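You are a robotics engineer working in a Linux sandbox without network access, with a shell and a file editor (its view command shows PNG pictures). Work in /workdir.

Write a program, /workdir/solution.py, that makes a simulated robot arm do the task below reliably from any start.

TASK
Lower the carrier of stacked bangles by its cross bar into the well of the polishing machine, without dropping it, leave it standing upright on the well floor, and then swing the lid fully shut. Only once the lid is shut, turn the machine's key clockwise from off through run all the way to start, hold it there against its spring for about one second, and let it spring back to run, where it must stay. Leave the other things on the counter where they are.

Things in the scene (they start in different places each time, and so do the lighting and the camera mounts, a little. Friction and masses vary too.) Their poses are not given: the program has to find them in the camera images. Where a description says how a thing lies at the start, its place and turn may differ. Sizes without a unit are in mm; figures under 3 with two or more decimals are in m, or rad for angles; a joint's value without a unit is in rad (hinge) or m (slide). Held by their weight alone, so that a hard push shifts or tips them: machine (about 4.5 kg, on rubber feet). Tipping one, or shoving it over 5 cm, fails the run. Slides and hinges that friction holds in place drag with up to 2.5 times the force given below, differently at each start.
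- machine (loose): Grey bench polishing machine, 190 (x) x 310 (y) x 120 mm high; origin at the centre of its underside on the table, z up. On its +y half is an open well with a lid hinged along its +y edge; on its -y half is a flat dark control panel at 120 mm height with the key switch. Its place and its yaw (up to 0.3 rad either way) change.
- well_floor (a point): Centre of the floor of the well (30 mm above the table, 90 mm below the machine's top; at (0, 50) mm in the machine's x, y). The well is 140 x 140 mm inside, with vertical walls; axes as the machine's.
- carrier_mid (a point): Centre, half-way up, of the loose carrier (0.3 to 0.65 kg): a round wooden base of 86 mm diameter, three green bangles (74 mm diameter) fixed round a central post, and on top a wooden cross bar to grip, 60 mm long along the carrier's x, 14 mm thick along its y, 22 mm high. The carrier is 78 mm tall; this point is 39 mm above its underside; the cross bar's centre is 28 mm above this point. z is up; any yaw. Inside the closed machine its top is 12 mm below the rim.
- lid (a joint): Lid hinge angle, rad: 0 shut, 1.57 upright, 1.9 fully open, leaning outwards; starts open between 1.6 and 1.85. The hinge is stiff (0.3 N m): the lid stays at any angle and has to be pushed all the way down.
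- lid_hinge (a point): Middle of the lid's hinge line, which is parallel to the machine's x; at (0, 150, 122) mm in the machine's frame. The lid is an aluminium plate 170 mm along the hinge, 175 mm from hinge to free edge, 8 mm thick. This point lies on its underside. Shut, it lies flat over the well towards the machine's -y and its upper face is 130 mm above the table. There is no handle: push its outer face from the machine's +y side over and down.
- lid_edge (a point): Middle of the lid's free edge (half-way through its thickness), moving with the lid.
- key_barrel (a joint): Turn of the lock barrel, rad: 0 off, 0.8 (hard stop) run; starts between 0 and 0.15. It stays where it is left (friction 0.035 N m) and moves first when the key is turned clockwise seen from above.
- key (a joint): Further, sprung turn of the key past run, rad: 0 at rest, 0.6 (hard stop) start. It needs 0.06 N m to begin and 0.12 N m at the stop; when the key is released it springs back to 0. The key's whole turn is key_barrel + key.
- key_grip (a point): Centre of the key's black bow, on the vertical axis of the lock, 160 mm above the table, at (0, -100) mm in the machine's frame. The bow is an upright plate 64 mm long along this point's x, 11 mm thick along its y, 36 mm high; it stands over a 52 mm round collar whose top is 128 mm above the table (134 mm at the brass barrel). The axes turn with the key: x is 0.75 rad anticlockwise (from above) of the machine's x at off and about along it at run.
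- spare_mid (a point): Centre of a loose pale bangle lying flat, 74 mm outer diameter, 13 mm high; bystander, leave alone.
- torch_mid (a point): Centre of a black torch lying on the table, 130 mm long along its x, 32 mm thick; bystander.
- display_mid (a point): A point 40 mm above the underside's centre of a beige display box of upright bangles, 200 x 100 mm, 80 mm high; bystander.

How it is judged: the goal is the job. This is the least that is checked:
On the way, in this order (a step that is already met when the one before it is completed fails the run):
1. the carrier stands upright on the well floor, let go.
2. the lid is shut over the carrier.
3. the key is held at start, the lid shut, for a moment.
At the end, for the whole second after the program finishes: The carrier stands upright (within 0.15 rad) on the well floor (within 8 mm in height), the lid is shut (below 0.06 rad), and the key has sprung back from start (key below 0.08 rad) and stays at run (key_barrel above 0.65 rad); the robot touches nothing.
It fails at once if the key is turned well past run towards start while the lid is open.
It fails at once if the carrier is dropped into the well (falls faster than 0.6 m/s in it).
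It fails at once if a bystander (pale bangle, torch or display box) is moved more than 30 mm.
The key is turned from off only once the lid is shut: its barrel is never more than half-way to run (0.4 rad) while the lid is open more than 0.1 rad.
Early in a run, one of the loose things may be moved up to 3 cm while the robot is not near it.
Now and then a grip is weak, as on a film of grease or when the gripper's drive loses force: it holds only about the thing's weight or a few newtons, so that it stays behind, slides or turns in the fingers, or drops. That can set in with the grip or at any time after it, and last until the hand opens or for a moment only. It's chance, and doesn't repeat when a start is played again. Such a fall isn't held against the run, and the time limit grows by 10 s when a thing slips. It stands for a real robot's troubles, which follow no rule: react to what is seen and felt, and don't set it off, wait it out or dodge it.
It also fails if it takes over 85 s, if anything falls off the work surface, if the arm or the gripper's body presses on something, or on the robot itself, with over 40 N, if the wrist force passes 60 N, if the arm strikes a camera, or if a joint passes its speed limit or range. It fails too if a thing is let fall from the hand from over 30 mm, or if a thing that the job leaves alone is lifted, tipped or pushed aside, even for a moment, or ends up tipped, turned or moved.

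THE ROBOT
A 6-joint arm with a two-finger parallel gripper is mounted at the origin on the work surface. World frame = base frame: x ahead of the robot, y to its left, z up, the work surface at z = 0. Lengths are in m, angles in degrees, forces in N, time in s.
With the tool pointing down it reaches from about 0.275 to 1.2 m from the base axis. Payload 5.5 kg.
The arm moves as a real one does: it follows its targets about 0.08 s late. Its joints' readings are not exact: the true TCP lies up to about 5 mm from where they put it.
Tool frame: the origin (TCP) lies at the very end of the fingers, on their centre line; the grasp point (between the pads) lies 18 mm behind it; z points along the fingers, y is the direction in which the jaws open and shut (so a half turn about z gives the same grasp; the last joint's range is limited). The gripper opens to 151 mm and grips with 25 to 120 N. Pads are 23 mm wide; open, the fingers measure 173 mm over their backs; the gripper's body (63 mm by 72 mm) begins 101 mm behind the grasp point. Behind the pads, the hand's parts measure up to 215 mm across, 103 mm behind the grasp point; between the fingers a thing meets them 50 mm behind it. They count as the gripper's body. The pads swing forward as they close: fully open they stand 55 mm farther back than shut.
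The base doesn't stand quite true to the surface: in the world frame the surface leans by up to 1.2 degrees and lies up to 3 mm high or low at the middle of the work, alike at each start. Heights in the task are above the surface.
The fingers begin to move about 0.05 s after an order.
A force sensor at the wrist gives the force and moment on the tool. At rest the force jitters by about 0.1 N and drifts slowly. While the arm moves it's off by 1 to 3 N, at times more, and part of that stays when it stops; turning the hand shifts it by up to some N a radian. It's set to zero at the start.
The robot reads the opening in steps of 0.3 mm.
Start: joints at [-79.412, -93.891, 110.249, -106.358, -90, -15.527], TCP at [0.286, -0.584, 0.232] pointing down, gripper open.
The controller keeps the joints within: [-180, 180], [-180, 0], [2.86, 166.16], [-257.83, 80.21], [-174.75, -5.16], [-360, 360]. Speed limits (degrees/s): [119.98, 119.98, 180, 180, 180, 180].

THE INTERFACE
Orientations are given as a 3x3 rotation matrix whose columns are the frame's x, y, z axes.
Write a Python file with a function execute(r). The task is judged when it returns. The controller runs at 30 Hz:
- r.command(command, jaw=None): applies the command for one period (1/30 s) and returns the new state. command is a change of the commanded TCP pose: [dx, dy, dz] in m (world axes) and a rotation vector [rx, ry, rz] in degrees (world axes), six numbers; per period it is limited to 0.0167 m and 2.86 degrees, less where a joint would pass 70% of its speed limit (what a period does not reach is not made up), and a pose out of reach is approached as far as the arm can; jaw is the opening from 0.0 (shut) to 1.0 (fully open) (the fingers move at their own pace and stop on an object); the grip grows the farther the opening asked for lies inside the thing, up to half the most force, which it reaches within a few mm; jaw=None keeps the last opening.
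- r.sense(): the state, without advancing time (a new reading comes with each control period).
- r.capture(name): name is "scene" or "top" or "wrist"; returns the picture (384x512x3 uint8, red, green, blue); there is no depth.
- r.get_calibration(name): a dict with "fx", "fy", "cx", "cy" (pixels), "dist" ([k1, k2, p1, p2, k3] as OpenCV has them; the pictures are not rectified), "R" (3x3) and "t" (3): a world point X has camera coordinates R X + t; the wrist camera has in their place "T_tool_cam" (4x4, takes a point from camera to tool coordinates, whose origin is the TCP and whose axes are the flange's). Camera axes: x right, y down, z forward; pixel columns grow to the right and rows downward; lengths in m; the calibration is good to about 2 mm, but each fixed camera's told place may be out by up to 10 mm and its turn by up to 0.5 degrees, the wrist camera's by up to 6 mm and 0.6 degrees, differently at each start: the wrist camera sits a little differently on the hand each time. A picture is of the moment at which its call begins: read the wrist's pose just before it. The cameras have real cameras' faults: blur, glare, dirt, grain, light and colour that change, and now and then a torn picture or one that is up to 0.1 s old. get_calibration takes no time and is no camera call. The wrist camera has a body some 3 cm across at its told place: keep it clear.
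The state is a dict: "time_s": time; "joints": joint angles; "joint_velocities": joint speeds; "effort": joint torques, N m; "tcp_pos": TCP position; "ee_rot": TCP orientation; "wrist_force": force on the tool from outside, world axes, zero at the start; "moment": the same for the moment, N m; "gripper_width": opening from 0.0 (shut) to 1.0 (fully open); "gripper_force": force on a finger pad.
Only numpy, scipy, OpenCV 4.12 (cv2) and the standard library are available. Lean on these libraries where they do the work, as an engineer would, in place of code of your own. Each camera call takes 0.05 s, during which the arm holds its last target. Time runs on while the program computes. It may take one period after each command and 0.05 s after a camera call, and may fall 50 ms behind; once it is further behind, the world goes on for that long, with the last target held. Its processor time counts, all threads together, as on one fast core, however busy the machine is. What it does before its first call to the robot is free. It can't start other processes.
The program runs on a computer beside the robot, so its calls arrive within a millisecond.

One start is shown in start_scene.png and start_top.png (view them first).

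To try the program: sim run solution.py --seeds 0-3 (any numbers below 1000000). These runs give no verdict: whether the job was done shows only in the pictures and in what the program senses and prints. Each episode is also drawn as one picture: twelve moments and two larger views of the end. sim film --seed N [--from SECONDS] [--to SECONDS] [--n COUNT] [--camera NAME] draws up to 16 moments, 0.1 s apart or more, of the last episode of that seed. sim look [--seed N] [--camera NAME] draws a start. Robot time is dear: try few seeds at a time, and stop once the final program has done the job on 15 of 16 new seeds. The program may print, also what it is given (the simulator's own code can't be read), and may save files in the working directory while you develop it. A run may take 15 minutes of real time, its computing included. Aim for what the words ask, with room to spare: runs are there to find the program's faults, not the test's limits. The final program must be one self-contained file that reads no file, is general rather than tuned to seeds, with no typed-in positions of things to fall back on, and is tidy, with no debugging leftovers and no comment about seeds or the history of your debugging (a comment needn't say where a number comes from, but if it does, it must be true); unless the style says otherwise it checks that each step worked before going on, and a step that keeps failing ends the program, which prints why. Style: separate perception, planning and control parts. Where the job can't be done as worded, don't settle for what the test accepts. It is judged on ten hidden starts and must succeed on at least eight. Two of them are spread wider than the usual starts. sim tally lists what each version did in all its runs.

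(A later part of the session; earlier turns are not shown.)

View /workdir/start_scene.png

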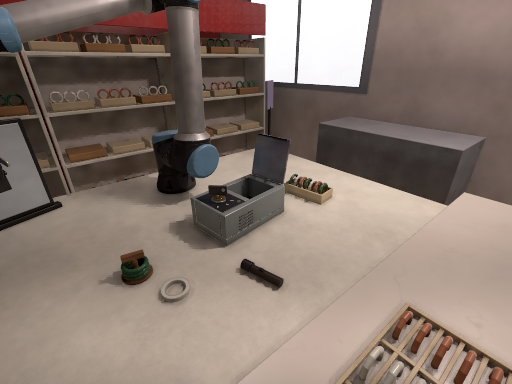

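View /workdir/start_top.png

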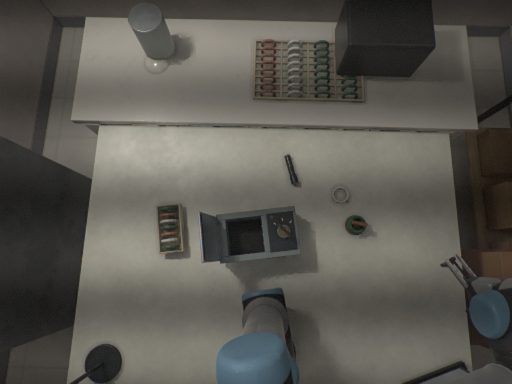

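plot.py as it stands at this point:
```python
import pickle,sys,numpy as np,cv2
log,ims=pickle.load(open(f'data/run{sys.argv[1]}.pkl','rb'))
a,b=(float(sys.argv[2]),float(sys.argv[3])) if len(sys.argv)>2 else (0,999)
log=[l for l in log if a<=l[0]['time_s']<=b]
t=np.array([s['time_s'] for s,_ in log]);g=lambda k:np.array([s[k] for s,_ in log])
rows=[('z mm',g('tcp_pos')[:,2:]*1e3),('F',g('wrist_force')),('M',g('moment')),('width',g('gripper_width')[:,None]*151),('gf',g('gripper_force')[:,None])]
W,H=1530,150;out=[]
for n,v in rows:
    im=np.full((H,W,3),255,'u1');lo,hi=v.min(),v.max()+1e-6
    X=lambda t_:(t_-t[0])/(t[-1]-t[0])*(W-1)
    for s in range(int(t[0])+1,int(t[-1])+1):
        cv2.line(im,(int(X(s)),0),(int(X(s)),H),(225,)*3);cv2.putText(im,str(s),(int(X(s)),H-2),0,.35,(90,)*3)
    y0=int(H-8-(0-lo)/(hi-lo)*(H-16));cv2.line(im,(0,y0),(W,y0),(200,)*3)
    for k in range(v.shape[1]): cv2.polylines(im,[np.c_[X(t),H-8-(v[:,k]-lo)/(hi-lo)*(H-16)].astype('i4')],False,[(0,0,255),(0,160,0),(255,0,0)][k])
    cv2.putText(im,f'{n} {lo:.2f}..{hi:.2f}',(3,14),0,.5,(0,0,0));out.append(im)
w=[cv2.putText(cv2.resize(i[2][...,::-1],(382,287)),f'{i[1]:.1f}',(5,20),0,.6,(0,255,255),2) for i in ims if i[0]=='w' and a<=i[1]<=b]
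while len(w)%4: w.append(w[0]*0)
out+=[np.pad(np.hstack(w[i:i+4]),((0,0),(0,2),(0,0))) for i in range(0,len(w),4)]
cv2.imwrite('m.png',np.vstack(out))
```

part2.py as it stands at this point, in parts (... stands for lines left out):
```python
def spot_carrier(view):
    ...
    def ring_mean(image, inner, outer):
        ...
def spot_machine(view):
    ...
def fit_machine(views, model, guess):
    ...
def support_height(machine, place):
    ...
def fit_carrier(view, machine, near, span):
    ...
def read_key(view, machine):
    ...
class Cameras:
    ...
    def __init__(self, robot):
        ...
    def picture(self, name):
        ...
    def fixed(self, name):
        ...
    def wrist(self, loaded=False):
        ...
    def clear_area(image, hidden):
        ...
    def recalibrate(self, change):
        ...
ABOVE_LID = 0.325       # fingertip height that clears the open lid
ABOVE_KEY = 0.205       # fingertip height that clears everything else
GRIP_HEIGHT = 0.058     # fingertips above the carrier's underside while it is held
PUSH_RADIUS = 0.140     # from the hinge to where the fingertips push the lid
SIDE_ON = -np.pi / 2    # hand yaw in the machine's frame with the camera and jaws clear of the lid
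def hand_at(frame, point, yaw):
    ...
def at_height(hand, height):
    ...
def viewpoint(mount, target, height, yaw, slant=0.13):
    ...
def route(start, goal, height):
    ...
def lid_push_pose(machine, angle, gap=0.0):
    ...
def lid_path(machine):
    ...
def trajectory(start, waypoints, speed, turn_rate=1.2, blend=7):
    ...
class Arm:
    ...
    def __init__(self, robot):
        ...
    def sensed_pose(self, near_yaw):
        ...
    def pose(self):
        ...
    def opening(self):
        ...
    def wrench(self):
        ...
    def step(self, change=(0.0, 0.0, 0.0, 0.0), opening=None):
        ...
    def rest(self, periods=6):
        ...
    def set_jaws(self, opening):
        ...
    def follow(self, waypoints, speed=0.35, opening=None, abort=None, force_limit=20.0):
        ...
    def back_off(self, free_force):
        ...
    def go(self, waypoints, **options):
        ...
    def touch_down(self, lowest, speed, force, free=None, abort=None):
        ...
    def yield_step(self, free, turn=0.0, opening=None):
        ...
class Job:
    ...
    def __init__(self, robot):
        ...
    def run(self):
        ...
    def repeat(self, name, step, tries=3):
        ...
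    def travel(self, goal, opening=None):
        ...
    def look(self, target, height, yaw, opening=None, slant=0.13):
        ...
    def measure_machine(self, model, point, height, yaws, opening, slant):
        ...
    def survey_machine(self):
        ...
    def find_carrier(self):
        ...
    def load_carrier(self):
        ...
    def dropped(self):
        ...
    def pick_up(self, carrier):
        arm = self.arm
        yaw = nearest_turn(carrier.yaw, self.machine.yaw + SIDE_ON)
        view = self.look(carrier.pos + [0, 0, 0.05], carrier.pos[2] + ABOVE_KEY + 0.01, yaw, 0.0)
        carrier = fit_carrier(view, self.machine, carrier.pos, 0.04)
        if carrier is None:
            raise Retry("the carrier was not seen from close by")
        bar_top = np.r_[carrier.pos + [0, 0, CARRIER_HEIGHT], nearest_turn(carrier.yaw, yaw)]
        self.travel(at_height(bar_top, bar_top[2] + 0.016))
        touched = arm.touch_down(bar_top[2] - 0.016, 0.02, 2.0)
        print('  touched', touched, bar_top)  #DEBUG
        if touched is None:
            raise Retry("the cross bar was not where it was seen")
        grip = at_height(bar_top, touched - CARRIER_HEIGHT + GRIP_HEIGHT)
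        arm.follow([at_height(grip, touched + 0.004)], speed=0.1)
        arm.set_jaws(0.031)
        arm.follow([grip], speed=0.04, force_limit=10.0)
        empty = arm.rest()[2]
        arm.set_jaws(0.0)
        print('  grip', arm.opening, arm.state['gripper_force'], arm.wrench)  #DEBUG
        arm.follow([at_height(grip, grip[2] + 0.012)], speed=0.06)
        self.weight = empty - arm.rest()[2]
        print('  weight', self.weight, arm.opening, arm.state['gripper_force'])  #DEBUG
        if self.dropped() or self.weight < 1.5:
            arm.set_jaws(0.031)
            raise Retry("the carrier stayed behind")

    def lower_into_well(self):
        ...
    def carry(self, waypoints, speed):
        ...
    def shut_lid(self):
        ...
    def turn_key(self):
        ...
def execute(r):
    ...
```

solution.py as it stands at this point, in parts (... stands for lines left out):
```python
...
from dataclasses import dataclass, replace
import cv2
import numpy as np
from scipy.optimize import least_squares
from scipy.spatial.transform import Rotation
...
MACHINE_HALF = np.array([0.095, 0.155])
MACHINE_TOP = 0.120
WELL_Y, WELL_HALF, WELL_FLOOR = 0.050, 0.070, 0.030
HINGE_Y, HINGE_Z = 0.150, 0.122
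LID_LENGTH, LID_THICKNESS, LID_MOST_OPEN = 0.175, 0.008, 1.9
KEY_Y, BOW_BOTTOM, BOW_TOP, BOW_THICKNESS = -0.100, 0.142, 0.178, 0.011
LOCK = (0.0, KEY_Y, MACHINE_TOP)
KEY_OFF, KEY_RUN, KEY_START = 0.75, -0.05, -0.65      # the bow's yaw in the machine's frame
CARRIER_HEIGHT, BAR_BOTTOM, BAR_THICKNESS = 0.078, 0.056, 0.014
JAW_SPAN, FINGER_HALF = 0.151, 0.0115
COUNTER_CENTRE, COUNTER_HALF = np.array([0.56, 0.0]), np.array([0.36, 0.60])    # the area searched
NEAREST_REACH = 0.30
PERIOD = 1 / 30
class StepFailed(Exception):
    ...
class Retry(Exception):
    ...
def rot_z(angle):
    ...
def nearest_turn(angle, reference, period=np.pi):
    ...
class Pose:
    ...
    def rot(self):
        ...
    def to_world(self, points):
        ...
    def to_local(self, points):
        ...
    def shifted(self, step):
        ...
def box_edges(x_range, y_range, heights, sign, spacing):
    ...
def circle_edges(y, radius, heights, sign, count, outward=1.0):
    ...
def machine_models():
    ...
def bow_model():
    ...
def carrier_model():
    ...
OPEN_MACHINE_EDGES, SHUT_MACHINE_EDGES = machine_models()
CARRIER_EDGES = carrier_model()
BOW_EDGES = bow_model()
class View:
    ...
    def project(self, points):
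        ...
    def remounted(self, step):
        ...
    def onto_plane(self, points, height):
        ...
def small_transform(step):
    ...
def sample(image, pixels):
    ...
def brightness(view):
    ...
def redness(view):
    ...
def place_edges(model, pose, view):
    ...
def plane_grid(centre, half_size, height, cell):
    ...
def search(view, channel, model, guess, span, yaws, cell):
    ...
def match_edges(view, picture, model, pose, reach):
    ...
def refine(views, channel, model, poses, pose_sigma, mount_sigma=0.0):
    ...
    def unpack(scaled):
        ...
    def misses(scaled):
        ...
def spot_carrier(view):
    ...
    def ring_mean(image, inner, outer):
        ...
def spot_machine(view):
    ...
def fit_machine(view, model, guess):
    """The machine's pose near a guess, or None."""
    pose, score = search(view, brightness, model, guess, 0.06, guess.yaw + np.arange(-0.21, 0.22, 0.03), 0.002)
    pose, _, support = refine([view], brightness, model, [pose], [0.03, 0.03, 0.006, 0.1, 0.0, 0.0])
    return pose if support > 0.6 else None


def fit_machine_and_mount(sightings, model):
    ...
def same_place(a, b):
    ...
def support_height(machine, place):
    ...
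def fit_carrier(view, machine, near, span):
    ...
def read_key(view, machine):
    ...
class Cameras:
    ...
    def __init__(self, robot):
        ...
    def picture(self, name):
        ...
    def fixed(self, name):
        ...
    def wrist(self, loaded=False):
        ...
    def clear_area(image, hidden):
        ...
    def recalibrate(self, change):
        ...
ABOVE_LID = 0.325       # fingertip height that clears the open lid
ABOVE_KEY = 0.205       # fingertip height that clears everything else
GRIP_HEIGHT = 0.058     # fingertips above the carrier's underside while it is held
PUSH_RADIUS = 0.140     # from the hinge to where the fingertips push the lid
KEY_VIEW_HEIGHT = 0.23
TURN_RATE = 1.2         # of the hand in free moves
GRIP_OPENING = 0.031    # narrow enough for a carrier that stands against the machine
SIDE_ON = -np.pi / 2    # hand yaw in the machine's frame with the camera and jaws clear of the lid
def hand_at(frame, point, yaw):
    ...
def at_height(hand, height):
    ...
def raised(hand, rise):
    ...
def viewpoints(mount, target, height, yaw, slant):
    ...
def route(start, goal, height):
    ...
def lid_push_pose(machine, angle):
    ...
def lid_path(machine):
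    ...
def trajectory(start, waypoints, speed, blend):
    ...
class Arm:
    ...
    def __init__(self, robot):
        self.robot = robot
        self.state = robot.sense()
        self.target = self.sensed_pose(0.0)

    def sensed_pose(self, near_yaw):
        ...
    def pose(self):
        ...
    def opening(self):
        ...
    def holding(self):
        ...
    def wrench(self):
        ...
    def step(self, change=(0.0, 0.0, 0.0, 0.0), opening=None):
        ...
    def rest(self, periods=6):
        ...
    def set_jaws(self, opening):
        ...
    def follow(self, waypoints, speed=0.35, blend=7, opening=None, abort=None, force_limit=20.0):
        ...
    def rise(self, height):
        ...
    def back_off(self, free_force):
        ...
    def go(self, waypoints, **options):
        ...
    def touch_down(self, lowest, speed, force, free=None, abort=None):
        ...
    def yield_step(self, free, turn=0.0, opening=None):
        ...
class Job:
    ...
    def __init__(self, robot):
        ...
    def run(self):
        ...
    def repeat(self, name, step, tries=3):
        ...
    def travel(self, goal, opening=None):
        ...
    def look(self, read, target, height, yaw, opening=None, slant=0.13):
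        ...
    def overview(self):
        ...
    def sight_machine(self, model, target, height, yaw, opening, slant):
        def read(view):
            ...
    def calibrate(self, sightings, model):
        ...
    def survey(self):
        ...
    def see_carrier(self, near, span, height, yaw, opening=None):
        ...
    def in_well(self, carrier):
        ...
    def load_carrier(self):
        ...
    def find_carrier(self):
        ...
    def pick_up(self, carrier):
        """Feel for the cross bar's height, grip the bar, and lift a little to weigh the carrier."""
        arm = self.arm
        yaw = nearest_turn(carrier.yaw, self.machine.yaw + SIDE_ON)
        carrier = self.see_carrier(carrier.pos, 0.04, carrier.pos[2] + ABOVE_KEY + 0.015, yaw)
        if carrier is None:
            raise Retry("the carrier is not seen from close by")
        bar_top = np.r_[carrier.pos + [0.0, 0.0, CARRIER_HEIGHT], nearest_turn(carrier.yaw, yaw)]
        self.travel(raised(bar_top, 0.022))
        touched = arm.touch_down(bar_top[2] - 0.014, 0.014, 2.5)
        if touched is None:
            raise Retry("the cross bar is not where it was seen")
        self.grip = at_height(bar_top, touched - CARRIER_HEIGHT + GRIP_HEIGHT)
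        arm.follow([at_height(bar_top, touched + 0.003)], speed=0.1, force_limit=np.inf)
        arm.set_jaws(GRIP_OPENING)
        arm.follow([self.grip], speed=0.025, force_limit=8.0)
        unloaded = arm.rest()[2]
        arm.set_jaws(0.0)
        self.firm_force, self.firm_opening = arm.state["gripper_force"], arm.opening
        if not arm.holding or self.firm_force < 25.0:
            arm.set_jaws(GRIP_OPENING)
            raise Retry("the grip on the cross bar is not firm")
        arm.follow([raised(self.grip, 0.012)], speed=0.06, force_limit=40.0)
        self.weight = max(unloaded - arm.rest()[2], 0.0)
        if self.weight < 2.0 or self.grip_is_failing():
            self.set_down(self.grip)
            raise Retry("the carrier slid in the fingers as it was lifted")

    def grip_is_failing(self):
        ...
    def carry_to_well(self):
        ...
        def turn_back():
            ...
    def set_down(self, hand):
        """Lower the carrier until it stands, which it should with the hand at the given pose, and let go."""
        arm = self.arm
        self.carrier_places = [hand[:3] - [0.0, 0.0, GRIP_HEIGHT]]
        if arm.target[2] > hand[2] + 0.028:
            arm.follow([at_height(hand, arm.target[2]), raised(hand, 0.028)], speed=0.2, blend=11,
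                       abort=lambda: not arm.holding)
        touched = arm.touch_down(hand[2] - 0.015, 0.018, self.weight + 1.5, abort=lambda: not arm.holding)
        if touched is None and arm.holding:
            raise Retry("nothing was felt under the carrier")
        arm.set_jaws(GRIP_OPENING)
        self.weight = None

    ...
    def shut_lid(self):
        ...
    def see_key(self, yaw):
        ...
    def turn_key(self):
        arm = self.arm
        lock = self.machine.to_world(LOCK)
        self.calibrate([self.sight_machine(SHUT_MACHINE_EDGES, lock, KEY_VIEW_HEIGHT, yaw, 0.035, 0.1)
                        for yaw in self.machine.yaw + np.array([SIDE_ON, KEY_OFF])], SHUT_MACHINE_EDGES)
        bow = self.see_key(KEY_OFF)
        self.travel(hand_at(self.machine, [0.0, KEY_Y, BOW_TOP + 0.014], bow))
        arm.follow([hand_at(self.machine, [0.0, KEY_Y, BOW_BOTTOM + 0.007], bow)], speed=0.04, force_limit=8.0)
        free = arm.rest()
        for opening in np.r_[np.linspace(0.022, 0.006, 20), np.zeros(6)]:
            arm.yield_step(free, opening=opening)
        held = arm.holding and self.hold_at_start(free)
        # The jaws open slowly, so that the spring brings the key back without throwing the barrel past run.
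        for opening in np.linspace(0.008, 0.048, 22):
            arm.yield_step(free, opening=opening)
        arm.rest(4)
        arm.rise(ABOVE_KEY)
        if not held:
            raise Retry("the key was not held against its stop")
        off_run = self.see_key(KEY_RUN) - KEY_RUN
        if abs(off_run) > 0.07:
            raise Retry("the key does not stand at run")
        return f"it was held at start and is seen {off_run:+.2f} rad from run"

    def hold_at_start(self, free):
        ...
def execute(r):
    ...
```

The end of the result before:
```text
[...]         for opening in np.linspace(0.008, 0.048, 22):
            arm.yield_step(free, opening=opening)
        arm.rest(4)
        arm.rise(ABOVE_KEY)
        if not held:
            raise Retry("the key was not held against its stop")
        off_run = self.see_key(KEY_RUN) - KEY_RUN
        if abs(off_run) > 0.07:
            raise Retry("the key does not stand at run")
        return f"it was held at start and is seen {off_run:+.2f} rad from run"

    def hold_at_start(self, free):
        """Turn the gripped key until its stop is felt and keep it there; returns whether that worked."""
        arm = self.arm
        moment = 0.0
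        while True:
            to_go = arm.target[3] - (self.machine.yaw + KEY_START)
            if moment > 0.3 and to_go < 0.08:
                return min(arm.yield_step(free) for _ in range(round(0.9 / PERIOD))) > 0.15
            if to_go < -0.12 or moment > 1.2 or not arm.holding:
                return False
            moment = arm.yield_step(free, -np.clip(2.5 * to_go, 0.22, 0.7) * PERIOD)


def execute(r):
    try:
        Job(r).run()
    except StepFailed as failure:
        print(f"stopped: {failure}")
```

```bash
cd /workdir; python3 - <<'E'
s=open('dev.py').read()
def R(a,b):
    global s
    assert a in s,a
    s=s.replace(a,b)
R("0.014, 0.014, 2.5)","0.014, 0.014, 5.0)")
R("self.weight + 1.5","self.weight + 3.0")
R("self.weight < 2.0","self.weight < 1.5")
R("self.sensed_pose(0.0)","self.sensed_pose(0.0)")
R('''    pose, score = search(view, brightness, model, guess, 0.06,''','''    pose, _ = search(view, brightness, model, guess, 0.06,''')
R("round(pose.yaw, 4), round(score, 2), round(support, 2))","round(pose.yaw, 4), round(support, 2))")
open('dev.py','w').write(s)
open('solution.py','w').write(''.join(l for l in s.splitlines(True) if '#DEBUG' not in l))
E
cat > inj2.py <<'E'

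_h=Job.hold_at_start;S=[0]
def h(self,free):
    S[0]+=1
    if S[0]==1:
        for i in range(25): self.arm.yield_step(free,-.02)
        self.arm.step(opening=0.016)
    return _h(self,free)
Job.hold_at_start=h
E
cat dev.py inj2.py shim.py > trial.py; sim run trial.py --seeds 5; mv $(ls -t data/r_*.pkl | head -1) data/run95.pkl; python3 plot.py 95 26 60; sed -n 335,525p solution.py
```

View /workdir/m.png

```text
seed 5: ran (52.53 s, 1.26 s of it while the program computed)
  peaks (forces smoothed over 0.04 s; joint_speed as a share of its limit): {'wrist_N': 18.06, 'joint_speed': 0.52}
  printed:
    REC 113372
      fit_machine [ 0.5153  0.0284 -0.0089] -0.1291 0.97
      fit_machine [ 0.5195  0.0278 -0.008 ] -0.1318 0.98
      fit_machine [ 0.5153  0.0284 -0.009 ] -0.129 0.98
      fit_mount [ 0.5173  0.0301 -0.0084] -0.1311 [0.001 0.003] [-0.0024  0.002   0.0005  0.0001  0.0009  0.0005] 0.98
    6.6 s, finding the machine: done, it stands at [0.517 0.03 ], turned -0.13 rad
      fit_carrier 0.0 [ 0.5318 -0.2247 -0.009 ] 2.12 0.84 0.89
      fit_carrier 0.12 [ 0.516  -0.2348  0.0961] 1.564 0.3 0.36
      fit_carrier 0.0 [ 0.5326 -0.2242 -0.0098] 2.127 0.87 0.93
      touched 0.0748014780709891 [ 0.53256805 -0.22415349  0.06823502 -1.0146871 ]
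      grip 0.00985505305039788 62.35425675055012 [-0.23007451  1.1082612   8.35022622 -0.01519249]
      weight 3.4616575924067687 0.00985505305039788 61.31743764679413
      fit_machine [ 0.5175  0.0289 -0.0078] -0.1301 0.99
      floor 0.08311492189412578 [ 0.52423044  0.07834301  0.08028404 -1.70094039] 0.00985505305039788
      fit_carrier 0.03 [0.5238 0.0765 0.0202] 1.439 0.84 0.89
    20.9 s, loading the carrier: done, it was set down and is seen upright in the well
      lid 0.12462371080654276 0.12226342905232249
    26.5 s, shutting the lid: done, it stopped +2.4 mm from where it was expected to
      fit_machine [ 0.5173  0.0303 -0.0086] -0.1288 0.96
      fit_machine [ 0.5173  0.0319 -0.0095] -0.1285 0.97
      fit_mount [ 0.5169  0.0309 -0.0093] -0.1285 [-0.001  0.004] [ 0.001   0.0013  0.0003  0.0018 -0.0015 -0.0005] 0.95
      key 0.615 0.96 [0.0017 0.0013 0.    ]
      keygrip 0.008817679045092838 59.331464767456055 [-0.0003  0.0002  0.      0.    ]
      keystop False -0.7741321445846481 [-4.0000e-04  1.2000e-03  0.0000e+00 -1.3887e+00] [ 1.44964437  1.81642315 -0.45150922  0.08945524]
    38.2 s, turning the key: the key was not held against its stop
      fit_machine [ 0.5167  0.031  -0.0092] -0.1267 0.97
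      fit_machine [ 0.5167  0.0308 -0.0097] -0.1275 0.97
      fit_mount [ 0.5167  0.0306 -0.0096] -0.1272 [-0.004  0.005] [ 0.0003 -0.     -0.0001  0.0001 -0.0008 -0.0003] 0.97
      key -0.053 0.88 [-0.0008  0.0003  0.    ]
      keygrip 0.008817679045092838 59.330137968063354 [-0.0001  0.0006  0.      0.    ]
      keystop True -0.6800135813387803 [-2.000e-04  9.000e-04  0.000e+00 -6.273e-01] [0.0713002  1.12875421 5.50821905 0.55593114]
      key -0.045 0.92 [ 0.0031 -0.0002  0.    ]
    51.0 s, turning the key: done, it was held at start and is seen +0.01 rad from run
seed 5 drawn, picture: /workdir/pics/film_34_5.png
1 run
        yaws = np.arange(0, np.pi, 0.13)
        for reach, cell in ((span, 0.0025), (0.01, 0.0015)):
            pose, score = search(view, redness, CARRIER_EDGES, pose, reach, yaws, cell)
        pose, _, support = refine([view], redness, CARRIER_EDGES, [pose], [0.01, 0.01, 0.004, 0.2, 0.0, 0.0])
        if support > best_support and score > 0.5 and support_height(machine, pose.pos) == level:
            best, best_support = pose, support
    return best


def read_key(view, machine):
    """The bow's yaw in the machine's frame, or None."""
    lock = Pose(machine.to_world([0.0, KEY_Y, 0.0]), lean=machine.lean)
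    yaws = machine.yaw + np.arange(KEY_START - 0.2, KEY_OFF + 0.2, 0.02)
    pose, score = search(view, brightness, BOW_EDGES, lock, 0.003, yaws, 0.0008)
    pose = refine([view], brightness, BOW_EDGES, [pose], [0.002, 0.002, 0.0, 0.1, 0.0, 0.0])[0]
    return pose.yaw - machine.yaw if score > 0.35 else None


class Cameras:
    """Takes views, and keeps the wrist camera's mount as last calibrated."""

    def __init__(self, robot):
        self.robot = robot
        self.wrist_lens = robot.get_calibration("wrist")
        self.mount = np.array(self.wrist_lens["T_tool_cam"])

    def picture(self, name):
        """The median of three pictures, which removes a torn or stale one and some grain."""
        a, b, c = (self.robot.capture(name) for _ in range(3))
        return np.maximum(np.minimum(a, b), np.minimum(np.maximum(a, b), c)).astype(np.float32)

    def fixed(self, name):
        lens = self.robot.get_calibration(name)
        world_to_camera = np.eye(4)
        world_to_camera[:3, :3], world_to_camera[:3, 3] = lens["R"], lens["t"]
        image = self.picture(name)
        return View(image, lens, np.linalg.inv(world_to_camera), self.clear_area(image, []))

    def wrist(self, loaded=False):
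        """The wrist camera's view, without the fingers and, if loaded, the carrier in them."""
        state = self.robot.sense()
        tool = np.eye(4)
        tool[:3, :3], tool[:3, 3] = state["ee_rot"], state["tcp_pos"]
        if state["gripper_width"] > 0.95:
            hidden = [(0, 160, 215), (405, 512, 215), (0, 512, 275)]
        else:
            hidden = [(215, 365, 180), (0, 512, 200)] + [(205, 360, 105)] * loaded
        image = self.picture("wrist")
        return View(image, self.wrist_lens, tool @ self.mount, self.clear_area(image, hidden))

    @staticmethod
    def clear_area(image, hidden):
        """All of the picture but its border and the hidden (left, right, top) strips."""
        clear = np.zeros(image.shape[:2], np.float32)
        clear[2:-2, 2:-2] = 1
        for left, right, top in hidden:
            clear[top:, left:right] = 0
        return clear

    def recalibrate(self, change):
        self.mount = self.mount @ small_transform(change)


# ====================================================================== planning

ABOVE_LID = 0.325       # fingertip height that clears the open lid
ABOVE_KEY = 0.205       # fingertip height that clears everything else
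GRIP_HEIGHT = 0.058     # fingertips above the carrier's underside while it is held
PUSH_RADIUS = 0.140     # from the hinge to where the fingertips push the lid
KEY_VIEW_HEIGHT = 0.23
TURN_RATE = 1.2         # of the hand in free moves
GRIP_OPENING = 0.031    # narrow enough for a carrier that stands against the machine
SIDE_ON = -np.pi / 2    # hand yaw in the machine's frame with the camera and jaws clear of the lid


def hand_at(frame, point, yaw):
    """A hand pose from a point and a yaw in a thing's frame."""
    return np.r_[frame.to_world(point), frame.yaw + yaw]


def at_height(hand, height):
    return np.r_[hand[:2], height, hand[3]]


def raised(hand, rise):
    return at_height(hand, hand[2] + rise)


def viewpoints(mount, target, height, yaw, slant):
    """Hand poses that put the camera almost above a target, with the target clear of the fingers.

    The later ones stand aside, which takes the target out from behind dirt or glare.
    """
    ahead, right, below = mount[:3, 3]
    back = ahead - slant * (height - below - target[2])
    return [np.r_[target[:2] - (rot_z(yaw) @ [back, aside - right, 0.0])[:2], height, yaw]
            for aside in (0.0, 0.06, -0.06)]


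def route(start, goal, height):
    """Up to at least the given height, across and down."""
    height = max(height, min(start[2], goal[2]))
    return [at_height(start, max(height, start[2])), at_height(goal, max(height, goal[2])), goal]


def lid_push_pose(machine, angle):
    """The hand pose at which the shut fingertips meet the lid's outer face at a lid angle."""
    along, outward = np.array([-np.cos(angle), np.sin(angle)]), np.array([np.sin(angle), np.cos(angle)])
    y, z = [HINGE_Y, HINGE_Z] + PUSH_RADIUS * along + LID_THICKNESS * outward
    return hand_at(machine, [0.0, y + FINGER_HALF, z], SIDE_ON)


def lid_path(machine):
    """A pose behind the open lid, and waypoints from there over the hinge until it is nearly shut."""
    upright = lid_push_pose(machine, np.pi / 2)
    behind_y = HINGE_Y - LID_LENGTH * np.cos(LID_MOST_OPEN) + LID_THICKNESS + FINGER_HALF + 0.015
    behind = at_height(hand_at(machine, [0.0, behind_y, upright[2]], SIDE_ON), upright[2])
    return behind, [lid_push_pose(machine, angle) for angle in np.linspace(np.pi / 2, 0.12, 16)]


def trajectory(start, waypoints, speed, blend):
    """One hand pose for each control period, along the waypoints with softened corners."""
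    poses = np.array([start, *waypoints])
    legs = np.diff(poses, axis=0)
    durations = np.maximum(np.linalg.norm(legs[:, :3], axis=1) / speed, np.abs(legs[:, 3]) / TURN_RATE)
    times = np.r_[0.0, np.cumsum(durations + 1e-6)]
    ticks = np.arange(1 - blend, np.ceil(times[-1] / PERIOD) + blend + 1) * PERIOD
    window = np.hanning(blend + 2)[1:-1]
    return np.column_stack([np.convolve(np.interp(ticks, times, column), window / window.sum(), "valid")
                            for column in poses.T])[1:]


# ======================================================================= control

class Arm:
    """Moves the downward-pointing hand and watches the wrist force."""

    def __init__(self, robot):
        self.robot = robot
        self.state = robot.sense()
        self.target = self.sensed_pose(0.0)

    def sensed_pose(self, near_yaw):
        rot = self.state["ee_rot"]
        return np.r_[self.state["tcp_pos"], nearest_turn(np.arctan2(rot[1, 0], rot[0, 0]), near_yaw, 2 * np.pi)]

    @property
    def pose(self):
        return self.sensed_pose(self.target[3])

    @property
    def opening(self):
        return self.state["gripper_width"] * JAW_SPAN

    @property
    def holding(self):
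        """Whether the shut jaws have something as thick as the cross bar or the bow between them."""
        return 0.005 < self.opening < 0.020

    @property
    def wrench(self):
        """The force, and the moment about the vertical."""
        return np.r_[self.state["wrist_force"], self.state["moment"][2]]

    def step(self, change=(0.0, 0.0, 0.0, 0.0), opening=None):
        """One control period."""
        jaw = None if opening is None else opening / JAW_SPAN
        self.state = self.robot.command([*change[:3], 0.0, 0.0, np.degrees(change[3])], jaw)
        self.target = self.target + change

    def rest(self, periods=6):
        """Stand still; returns the mean wrench over the second half of that time."""
        readings = []
        for _ in range(periods):
            self.step()
            readings.append(self.wrench)
        return np.mean(readings[periods // 2:], axis=0)

    def set_jaws(self, opening):
        """Open or shut the jaws and wait until they have stopped."""
        history = []
        while len(history) < 5 or (np.ptp(history[-3:]) > 0.0004 and len(history) < 50):
            self.step(opening=opening)
            history.append(self.opening)

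    def follow(self, waypoints, speed=0.35, blend=7, opening=None, abort=None, force_limit=20.0):
        """Follow waypoints; returns False if abort() ended the move early."""
        start_force = self.wrench[:3]
        for pose in trajectory(self.target, waypoints, speed, blend):
            self.step(pose - self.target, opening)
            if np.linalg.norm(self.wrench[:3] - start_force) > force_limit:
```

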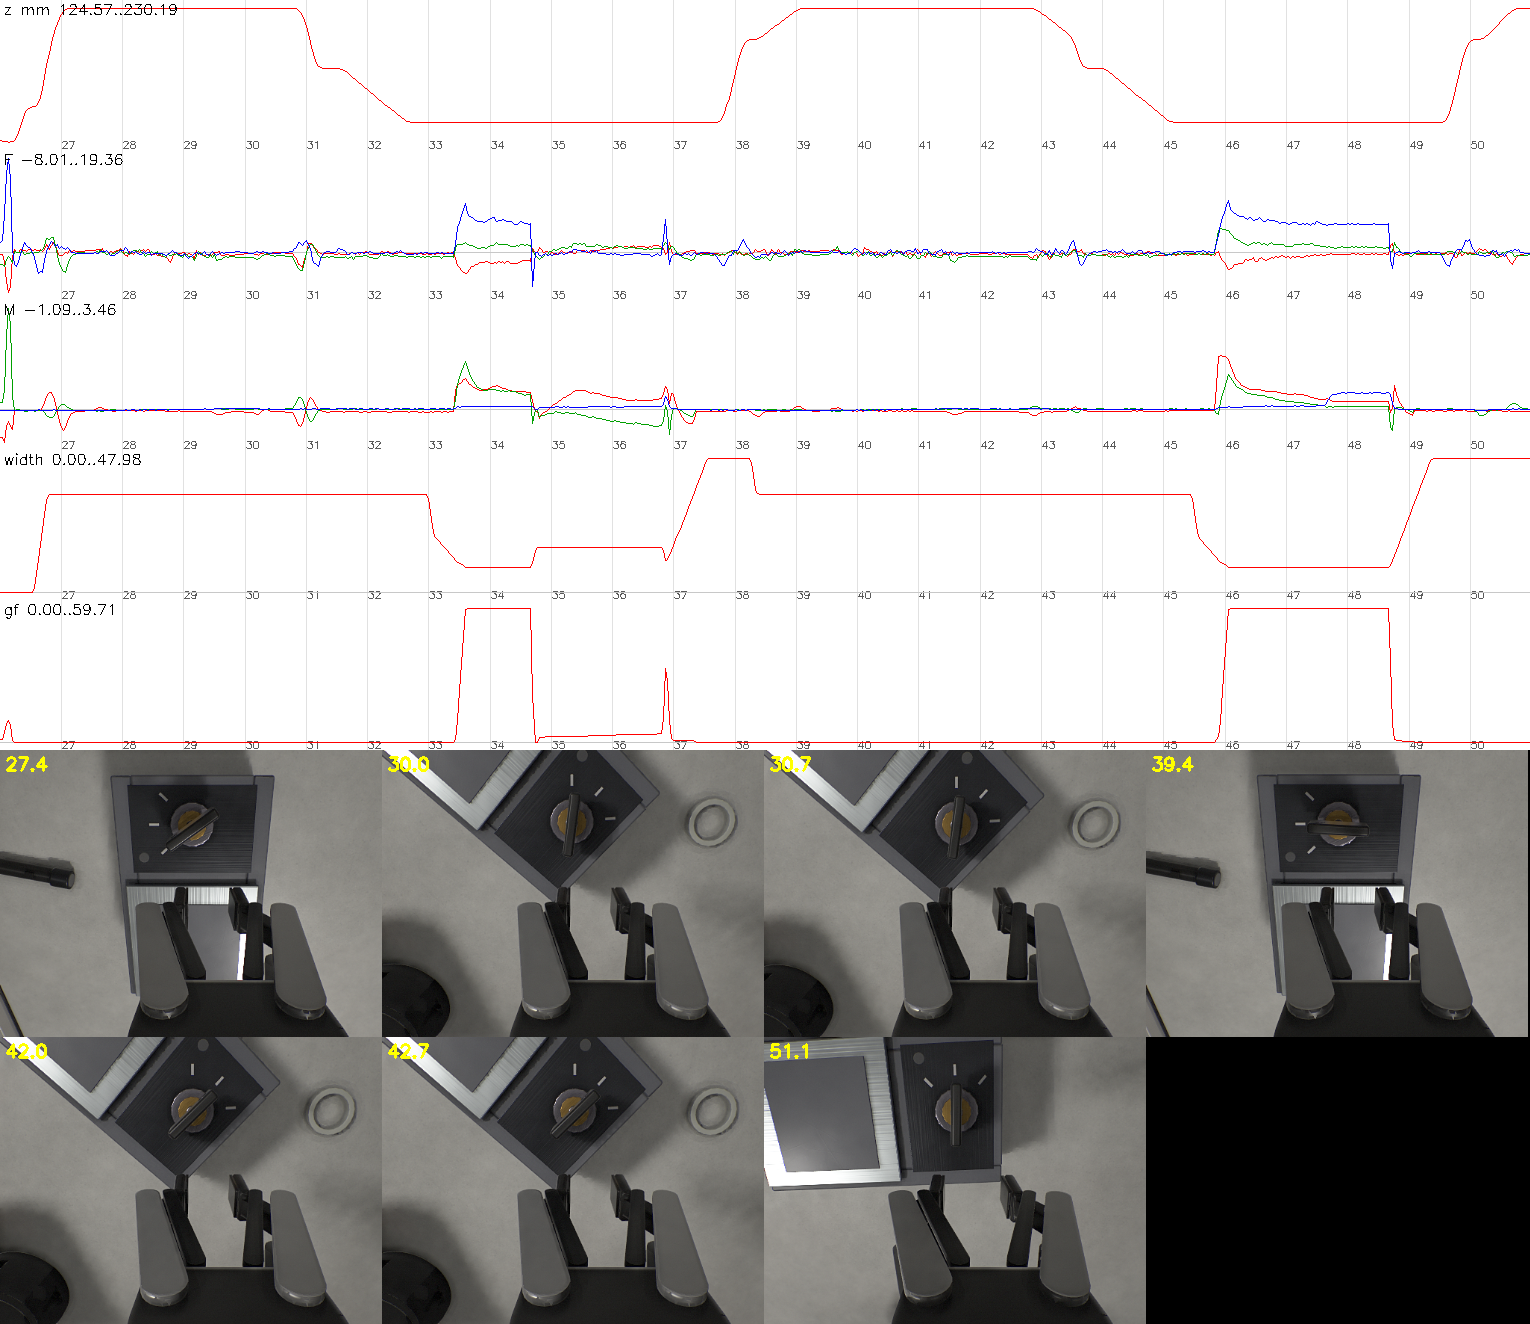

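```bash
cd /workdir; sed -i 's/np.linspace(0.008, 0.048, 22)/np.linspace(arm.opening, 0.048, 22)/' dev.py solution.py; sim run solution.py --seeds 100-105
```

```text
seed 100: ran (41.1 s, 0.25 s of it while the program computed)
  peaks (forces smoothed over 0.04 s; joint_speed as a share of its limit): {'wrist_N': 18.29, 'joint_speed': 0.49}
  printed:
    6.4 s, finding the machine: done, it stands at [ 0.546 -0.009], turned -0.28 rad
    21.1 s, loading the carrier: done, it was set down and is seen upright in the well
    26.8 s, shutting the lid: done, it stopped -2.0 mm from where it was expected to
    39.6 s, turning the key: done, it was held at start and is seen +0.01 rad from run
seed 101: ran (41.73 s, 0.25 s of it while the program computed)
  peaks (forces smoothed over 0.04 s; joint_speed as a share of its limit): {'wrist_N': 16.64, 'joint_speed': 0.43}
  printed:
    6.6 s, finding the machine: done, it stands at [0.481 0.077], turned 0.06 rad
    21.3 s, loading the carrier: done, it was set down and is seen upright in the well
    27.4 s, shutting the lid: done, it stopped -2.7 mm from where it was expected to
    40.3 s, turning the key: done, it was held at start and is seen -0.00 rad from run
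seed 102: ran (40.22 s, 0.2 s of it while the program computed)
  peaks (forces smoothed over 0.04 s; joint_speed as a share of its limit): {'wrist_N': 16.69, 'joint_speed': 0.45}
  printed:
    6.3 s, finding the machine: done, it stands at [ 0.43  -0.004], turned -0.12 rad
    20.4 s, loading the carrier: done, it was set down and is seen upright in the well
    25.9 s, shutting the lid: done, it stopped +4.7 mm from where it was expected to
    38.8 s, turning the key: done, it was held at start and is seen +0.00 rad from run
seed 103: ran (42.43 s, 0.24 s of it while the program computed)
  peaks (forces smoothed over 0.04 s; joint_speed as a share of its limit): {'wrist_N': 20.15, 'joint_speed': 0.43}
  printed:
    6.5 s, finding the machine: done, it stands at [0.542 0.029], turned 0.22 rad
    22.6 s, loading the carrier: done, it was set down and is seen upright in the well
    28.2 s, shutting the lid: done, it stopped -0.0 mm from where it was expected to
    41.0 s, turning the key: done, it was held at start and is seen -0.00 rad from run
seed 104: ran (41.19 s, 0.24 s of it while the program computed)
  peaks (forces smoothed over 0.04 s; joint_speed as a share of its limit): {'wrist_N': 18.88, 'joint_speed': 0.42}
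  printed:
    6.7 s, finding the machine: done, it stands at [0.518 0.078], turned -0.22 rad
    20.9 s, loading the carrier: done, it was set down and is seen upright in the well
    27.0 s, shutting the lid: done, it stopped -2.3 mm from where it was expected to
    39.7 s, turning the key: done, it was held at start and is seen +0.01 rad from run
seed 105: ran (42.38 s, 0.17 s of it while the program computed)
  peaks (forces smoothed over 0.04 s; joint_speed as a share of its limit): {'wrist_N': 17.54, 'joint_speed': 0.42}
  printed:
    6.8 s, finding the machine: done, it stands at [0.519 0.134], turned 0.01 rad
    22.1 s, loading the carrier: done, it was set down and is seen upright in the well
    28.1 s, shutting the lid: done, it stopped -2.2 mm from where it was expected to
    40.9 s, turning the key: done, it was held at start and is seen +0.01 rad from run
seed 100 drawn, picture: /workdir/pics/film_40_100.png
seed 101 drawn, picture: /workdir/pics/film_40_101.png
seed 102 drawn, picture: /workdir/pics/film_40_102.png
seed 103 drawn, picture: /workdir/pics/film_40_103.png
seed 104 drawn, picture: /workdir/pics/film_40_104.png
seed 105 drawn, picture: /workdir/pics/film_40_105.png
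6 run
```

View /workdir/pics/film_40_102.png

```bash
cd /workdir; sim run solution.py --seeds 106-110
```

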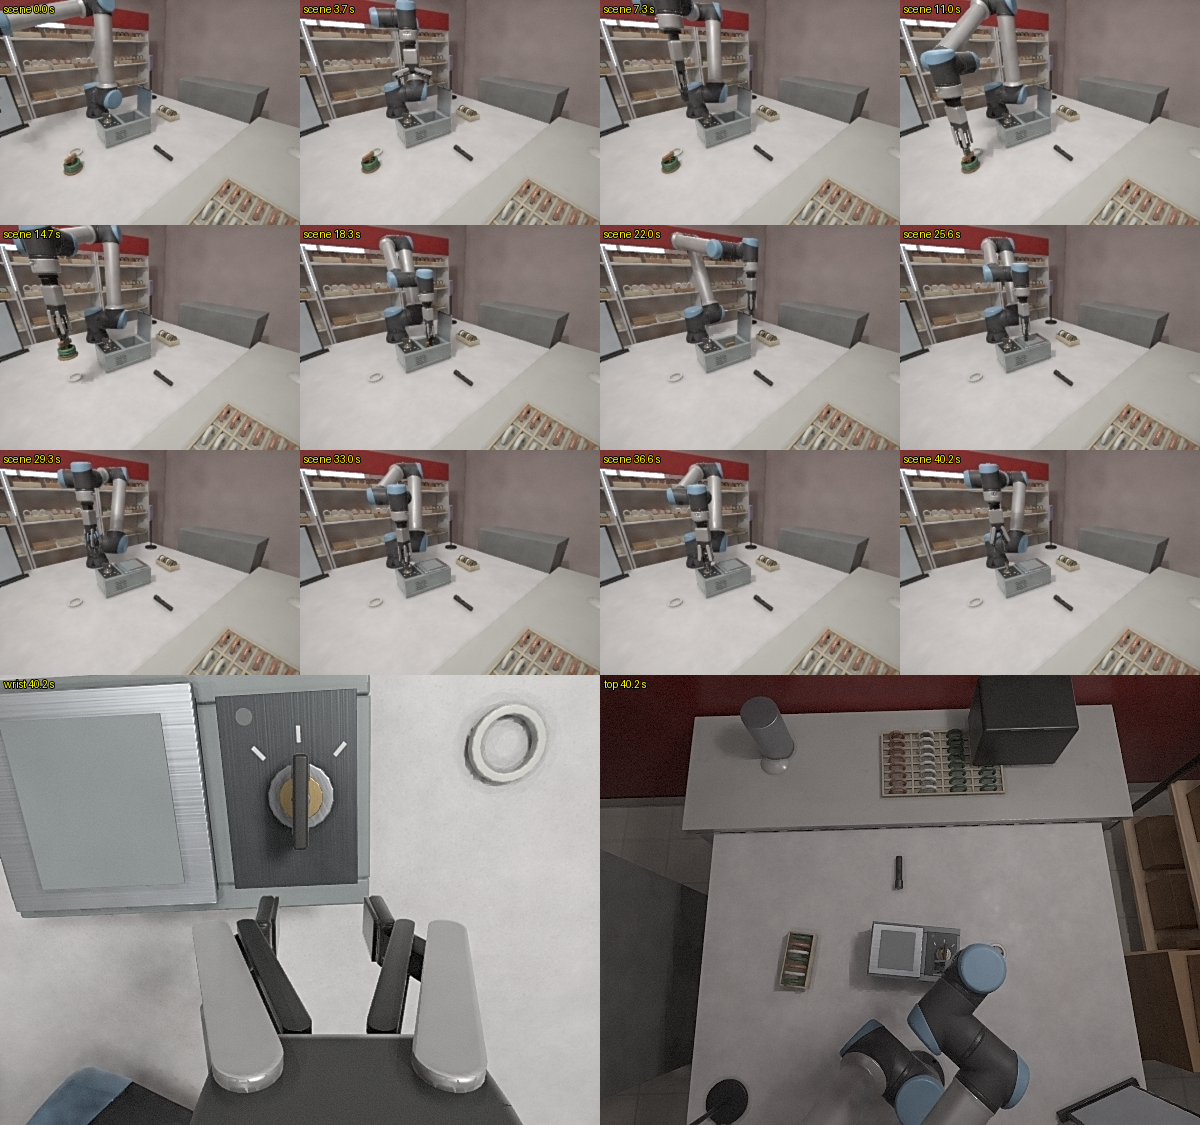

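```text
seed 106: ran (45.64 s, 0.24 s of it while the program computed)
  peaks (forces smoothed over 0.04 s; joint_speed as a share of its limit): {'wrist_N': 18.37, 'joint_speed': 0.42}
  printed:
    8.6 s, finding the machine: done, it stands at [0.525 0.123], turned -0.02 rad
    25.1 s, loading the carrier: done, it was set down and is seen upright in the well
    31.4 s, shutting the lid: done, it stopped -2.5 mm from where it was expected to
    44.2 s, turning the key: done, it was held at start and is seen -0.01 rad from run
seed 107: ran (40.09 s, 0.24 s of it while the program computed)
  peaks (forces smoothed over 0.04 s; joint_speed as a share of its limit): {'wrist_N': 18.32, 'joint_speed': 0.44}
  printed:
    6.3 s, finding the machine: done, it stands at [ 0.51  -0.012], turned 0.15 rad
    20.3 s, loading the carrier: done, it was set down and is seen upright in the well
    25.8 s, shutting the lid: done, it stopped +1.2 mm from where it was expected to
    38.6 s, turning the key: done, it was held at start and is seen +0.00 rad from run
seed 108: ran (41.84 s, 0.26 s of it while the program computed)
  peaks (forces smoothed over 0.04 s; joint_speed as a share of its limit): {'wrist_N': 16.07, 'joint_speed': 0.44}
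  printed:
    6.4 s, finding the machine: done, it stands at [0.443 0.028], turned -0.09 rad
    21.8 s, loading the carrier: done, it was set down and is seen upright in the well
    27.5 s, shutting the lid: done, it stopped +1.2 mm from where it was expected to
    40.4 s, turning the key: done, it was held at start and is seen -0.01 rad from run
seed 109: ran (41.2 s, 0.25 s of it while the program computed)
  peaks (forces smoothed over 0.04 s; joint_speed as a share of its limit): {'wrist_N': 18.47, 'joint_speed': 0.49}
  printed:
    6.5 s, finding the machine: done, it stands at [0.468 0.113], turned -0.10 rad
    21.2 s, loading the carrier: done, it was set down and is seen upright in the well
    27.0 s, shutting the lid: done, it stopped -2.2 mm from where it was expected to
    39.8 s, turning the key: done, it was held at start and is seen +0.00 rad from run
seed 110: ran (49.69 s, 0.17 s of it while the program computed)
  peaks (forces smoothed over 0.04 s; joint_speed as a share of its limit): {'wrist_N': 16.6, 'joint_speed': 0.53}
  printed:
    8.4 s, finding the machine: done, it stands at [0.608 0.012], turned 0.00 rad
    29.0 s, loading the carrier: done, it was set down and is seen upright in the well
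    35.5 s, shutting the lid: done, it stopped -3.6 mm from where it was expected to
    48.2 s, turning the key: done, it was held at start and is seen +0.01 rad from run
seed 106 drawn, picture: /workdir/pics/film_45_106.png
seed 107 drawn, picture: /workdir/pics/film_45_107.png
seed 108 drawn, picture: /workdir/pics/film_45_108.png
seed 109 drawn, picture: /workdir/pics/film_45_109.png
seed 110 drawn, picture: /workdir/pics/film_45_110.png
5 run
```

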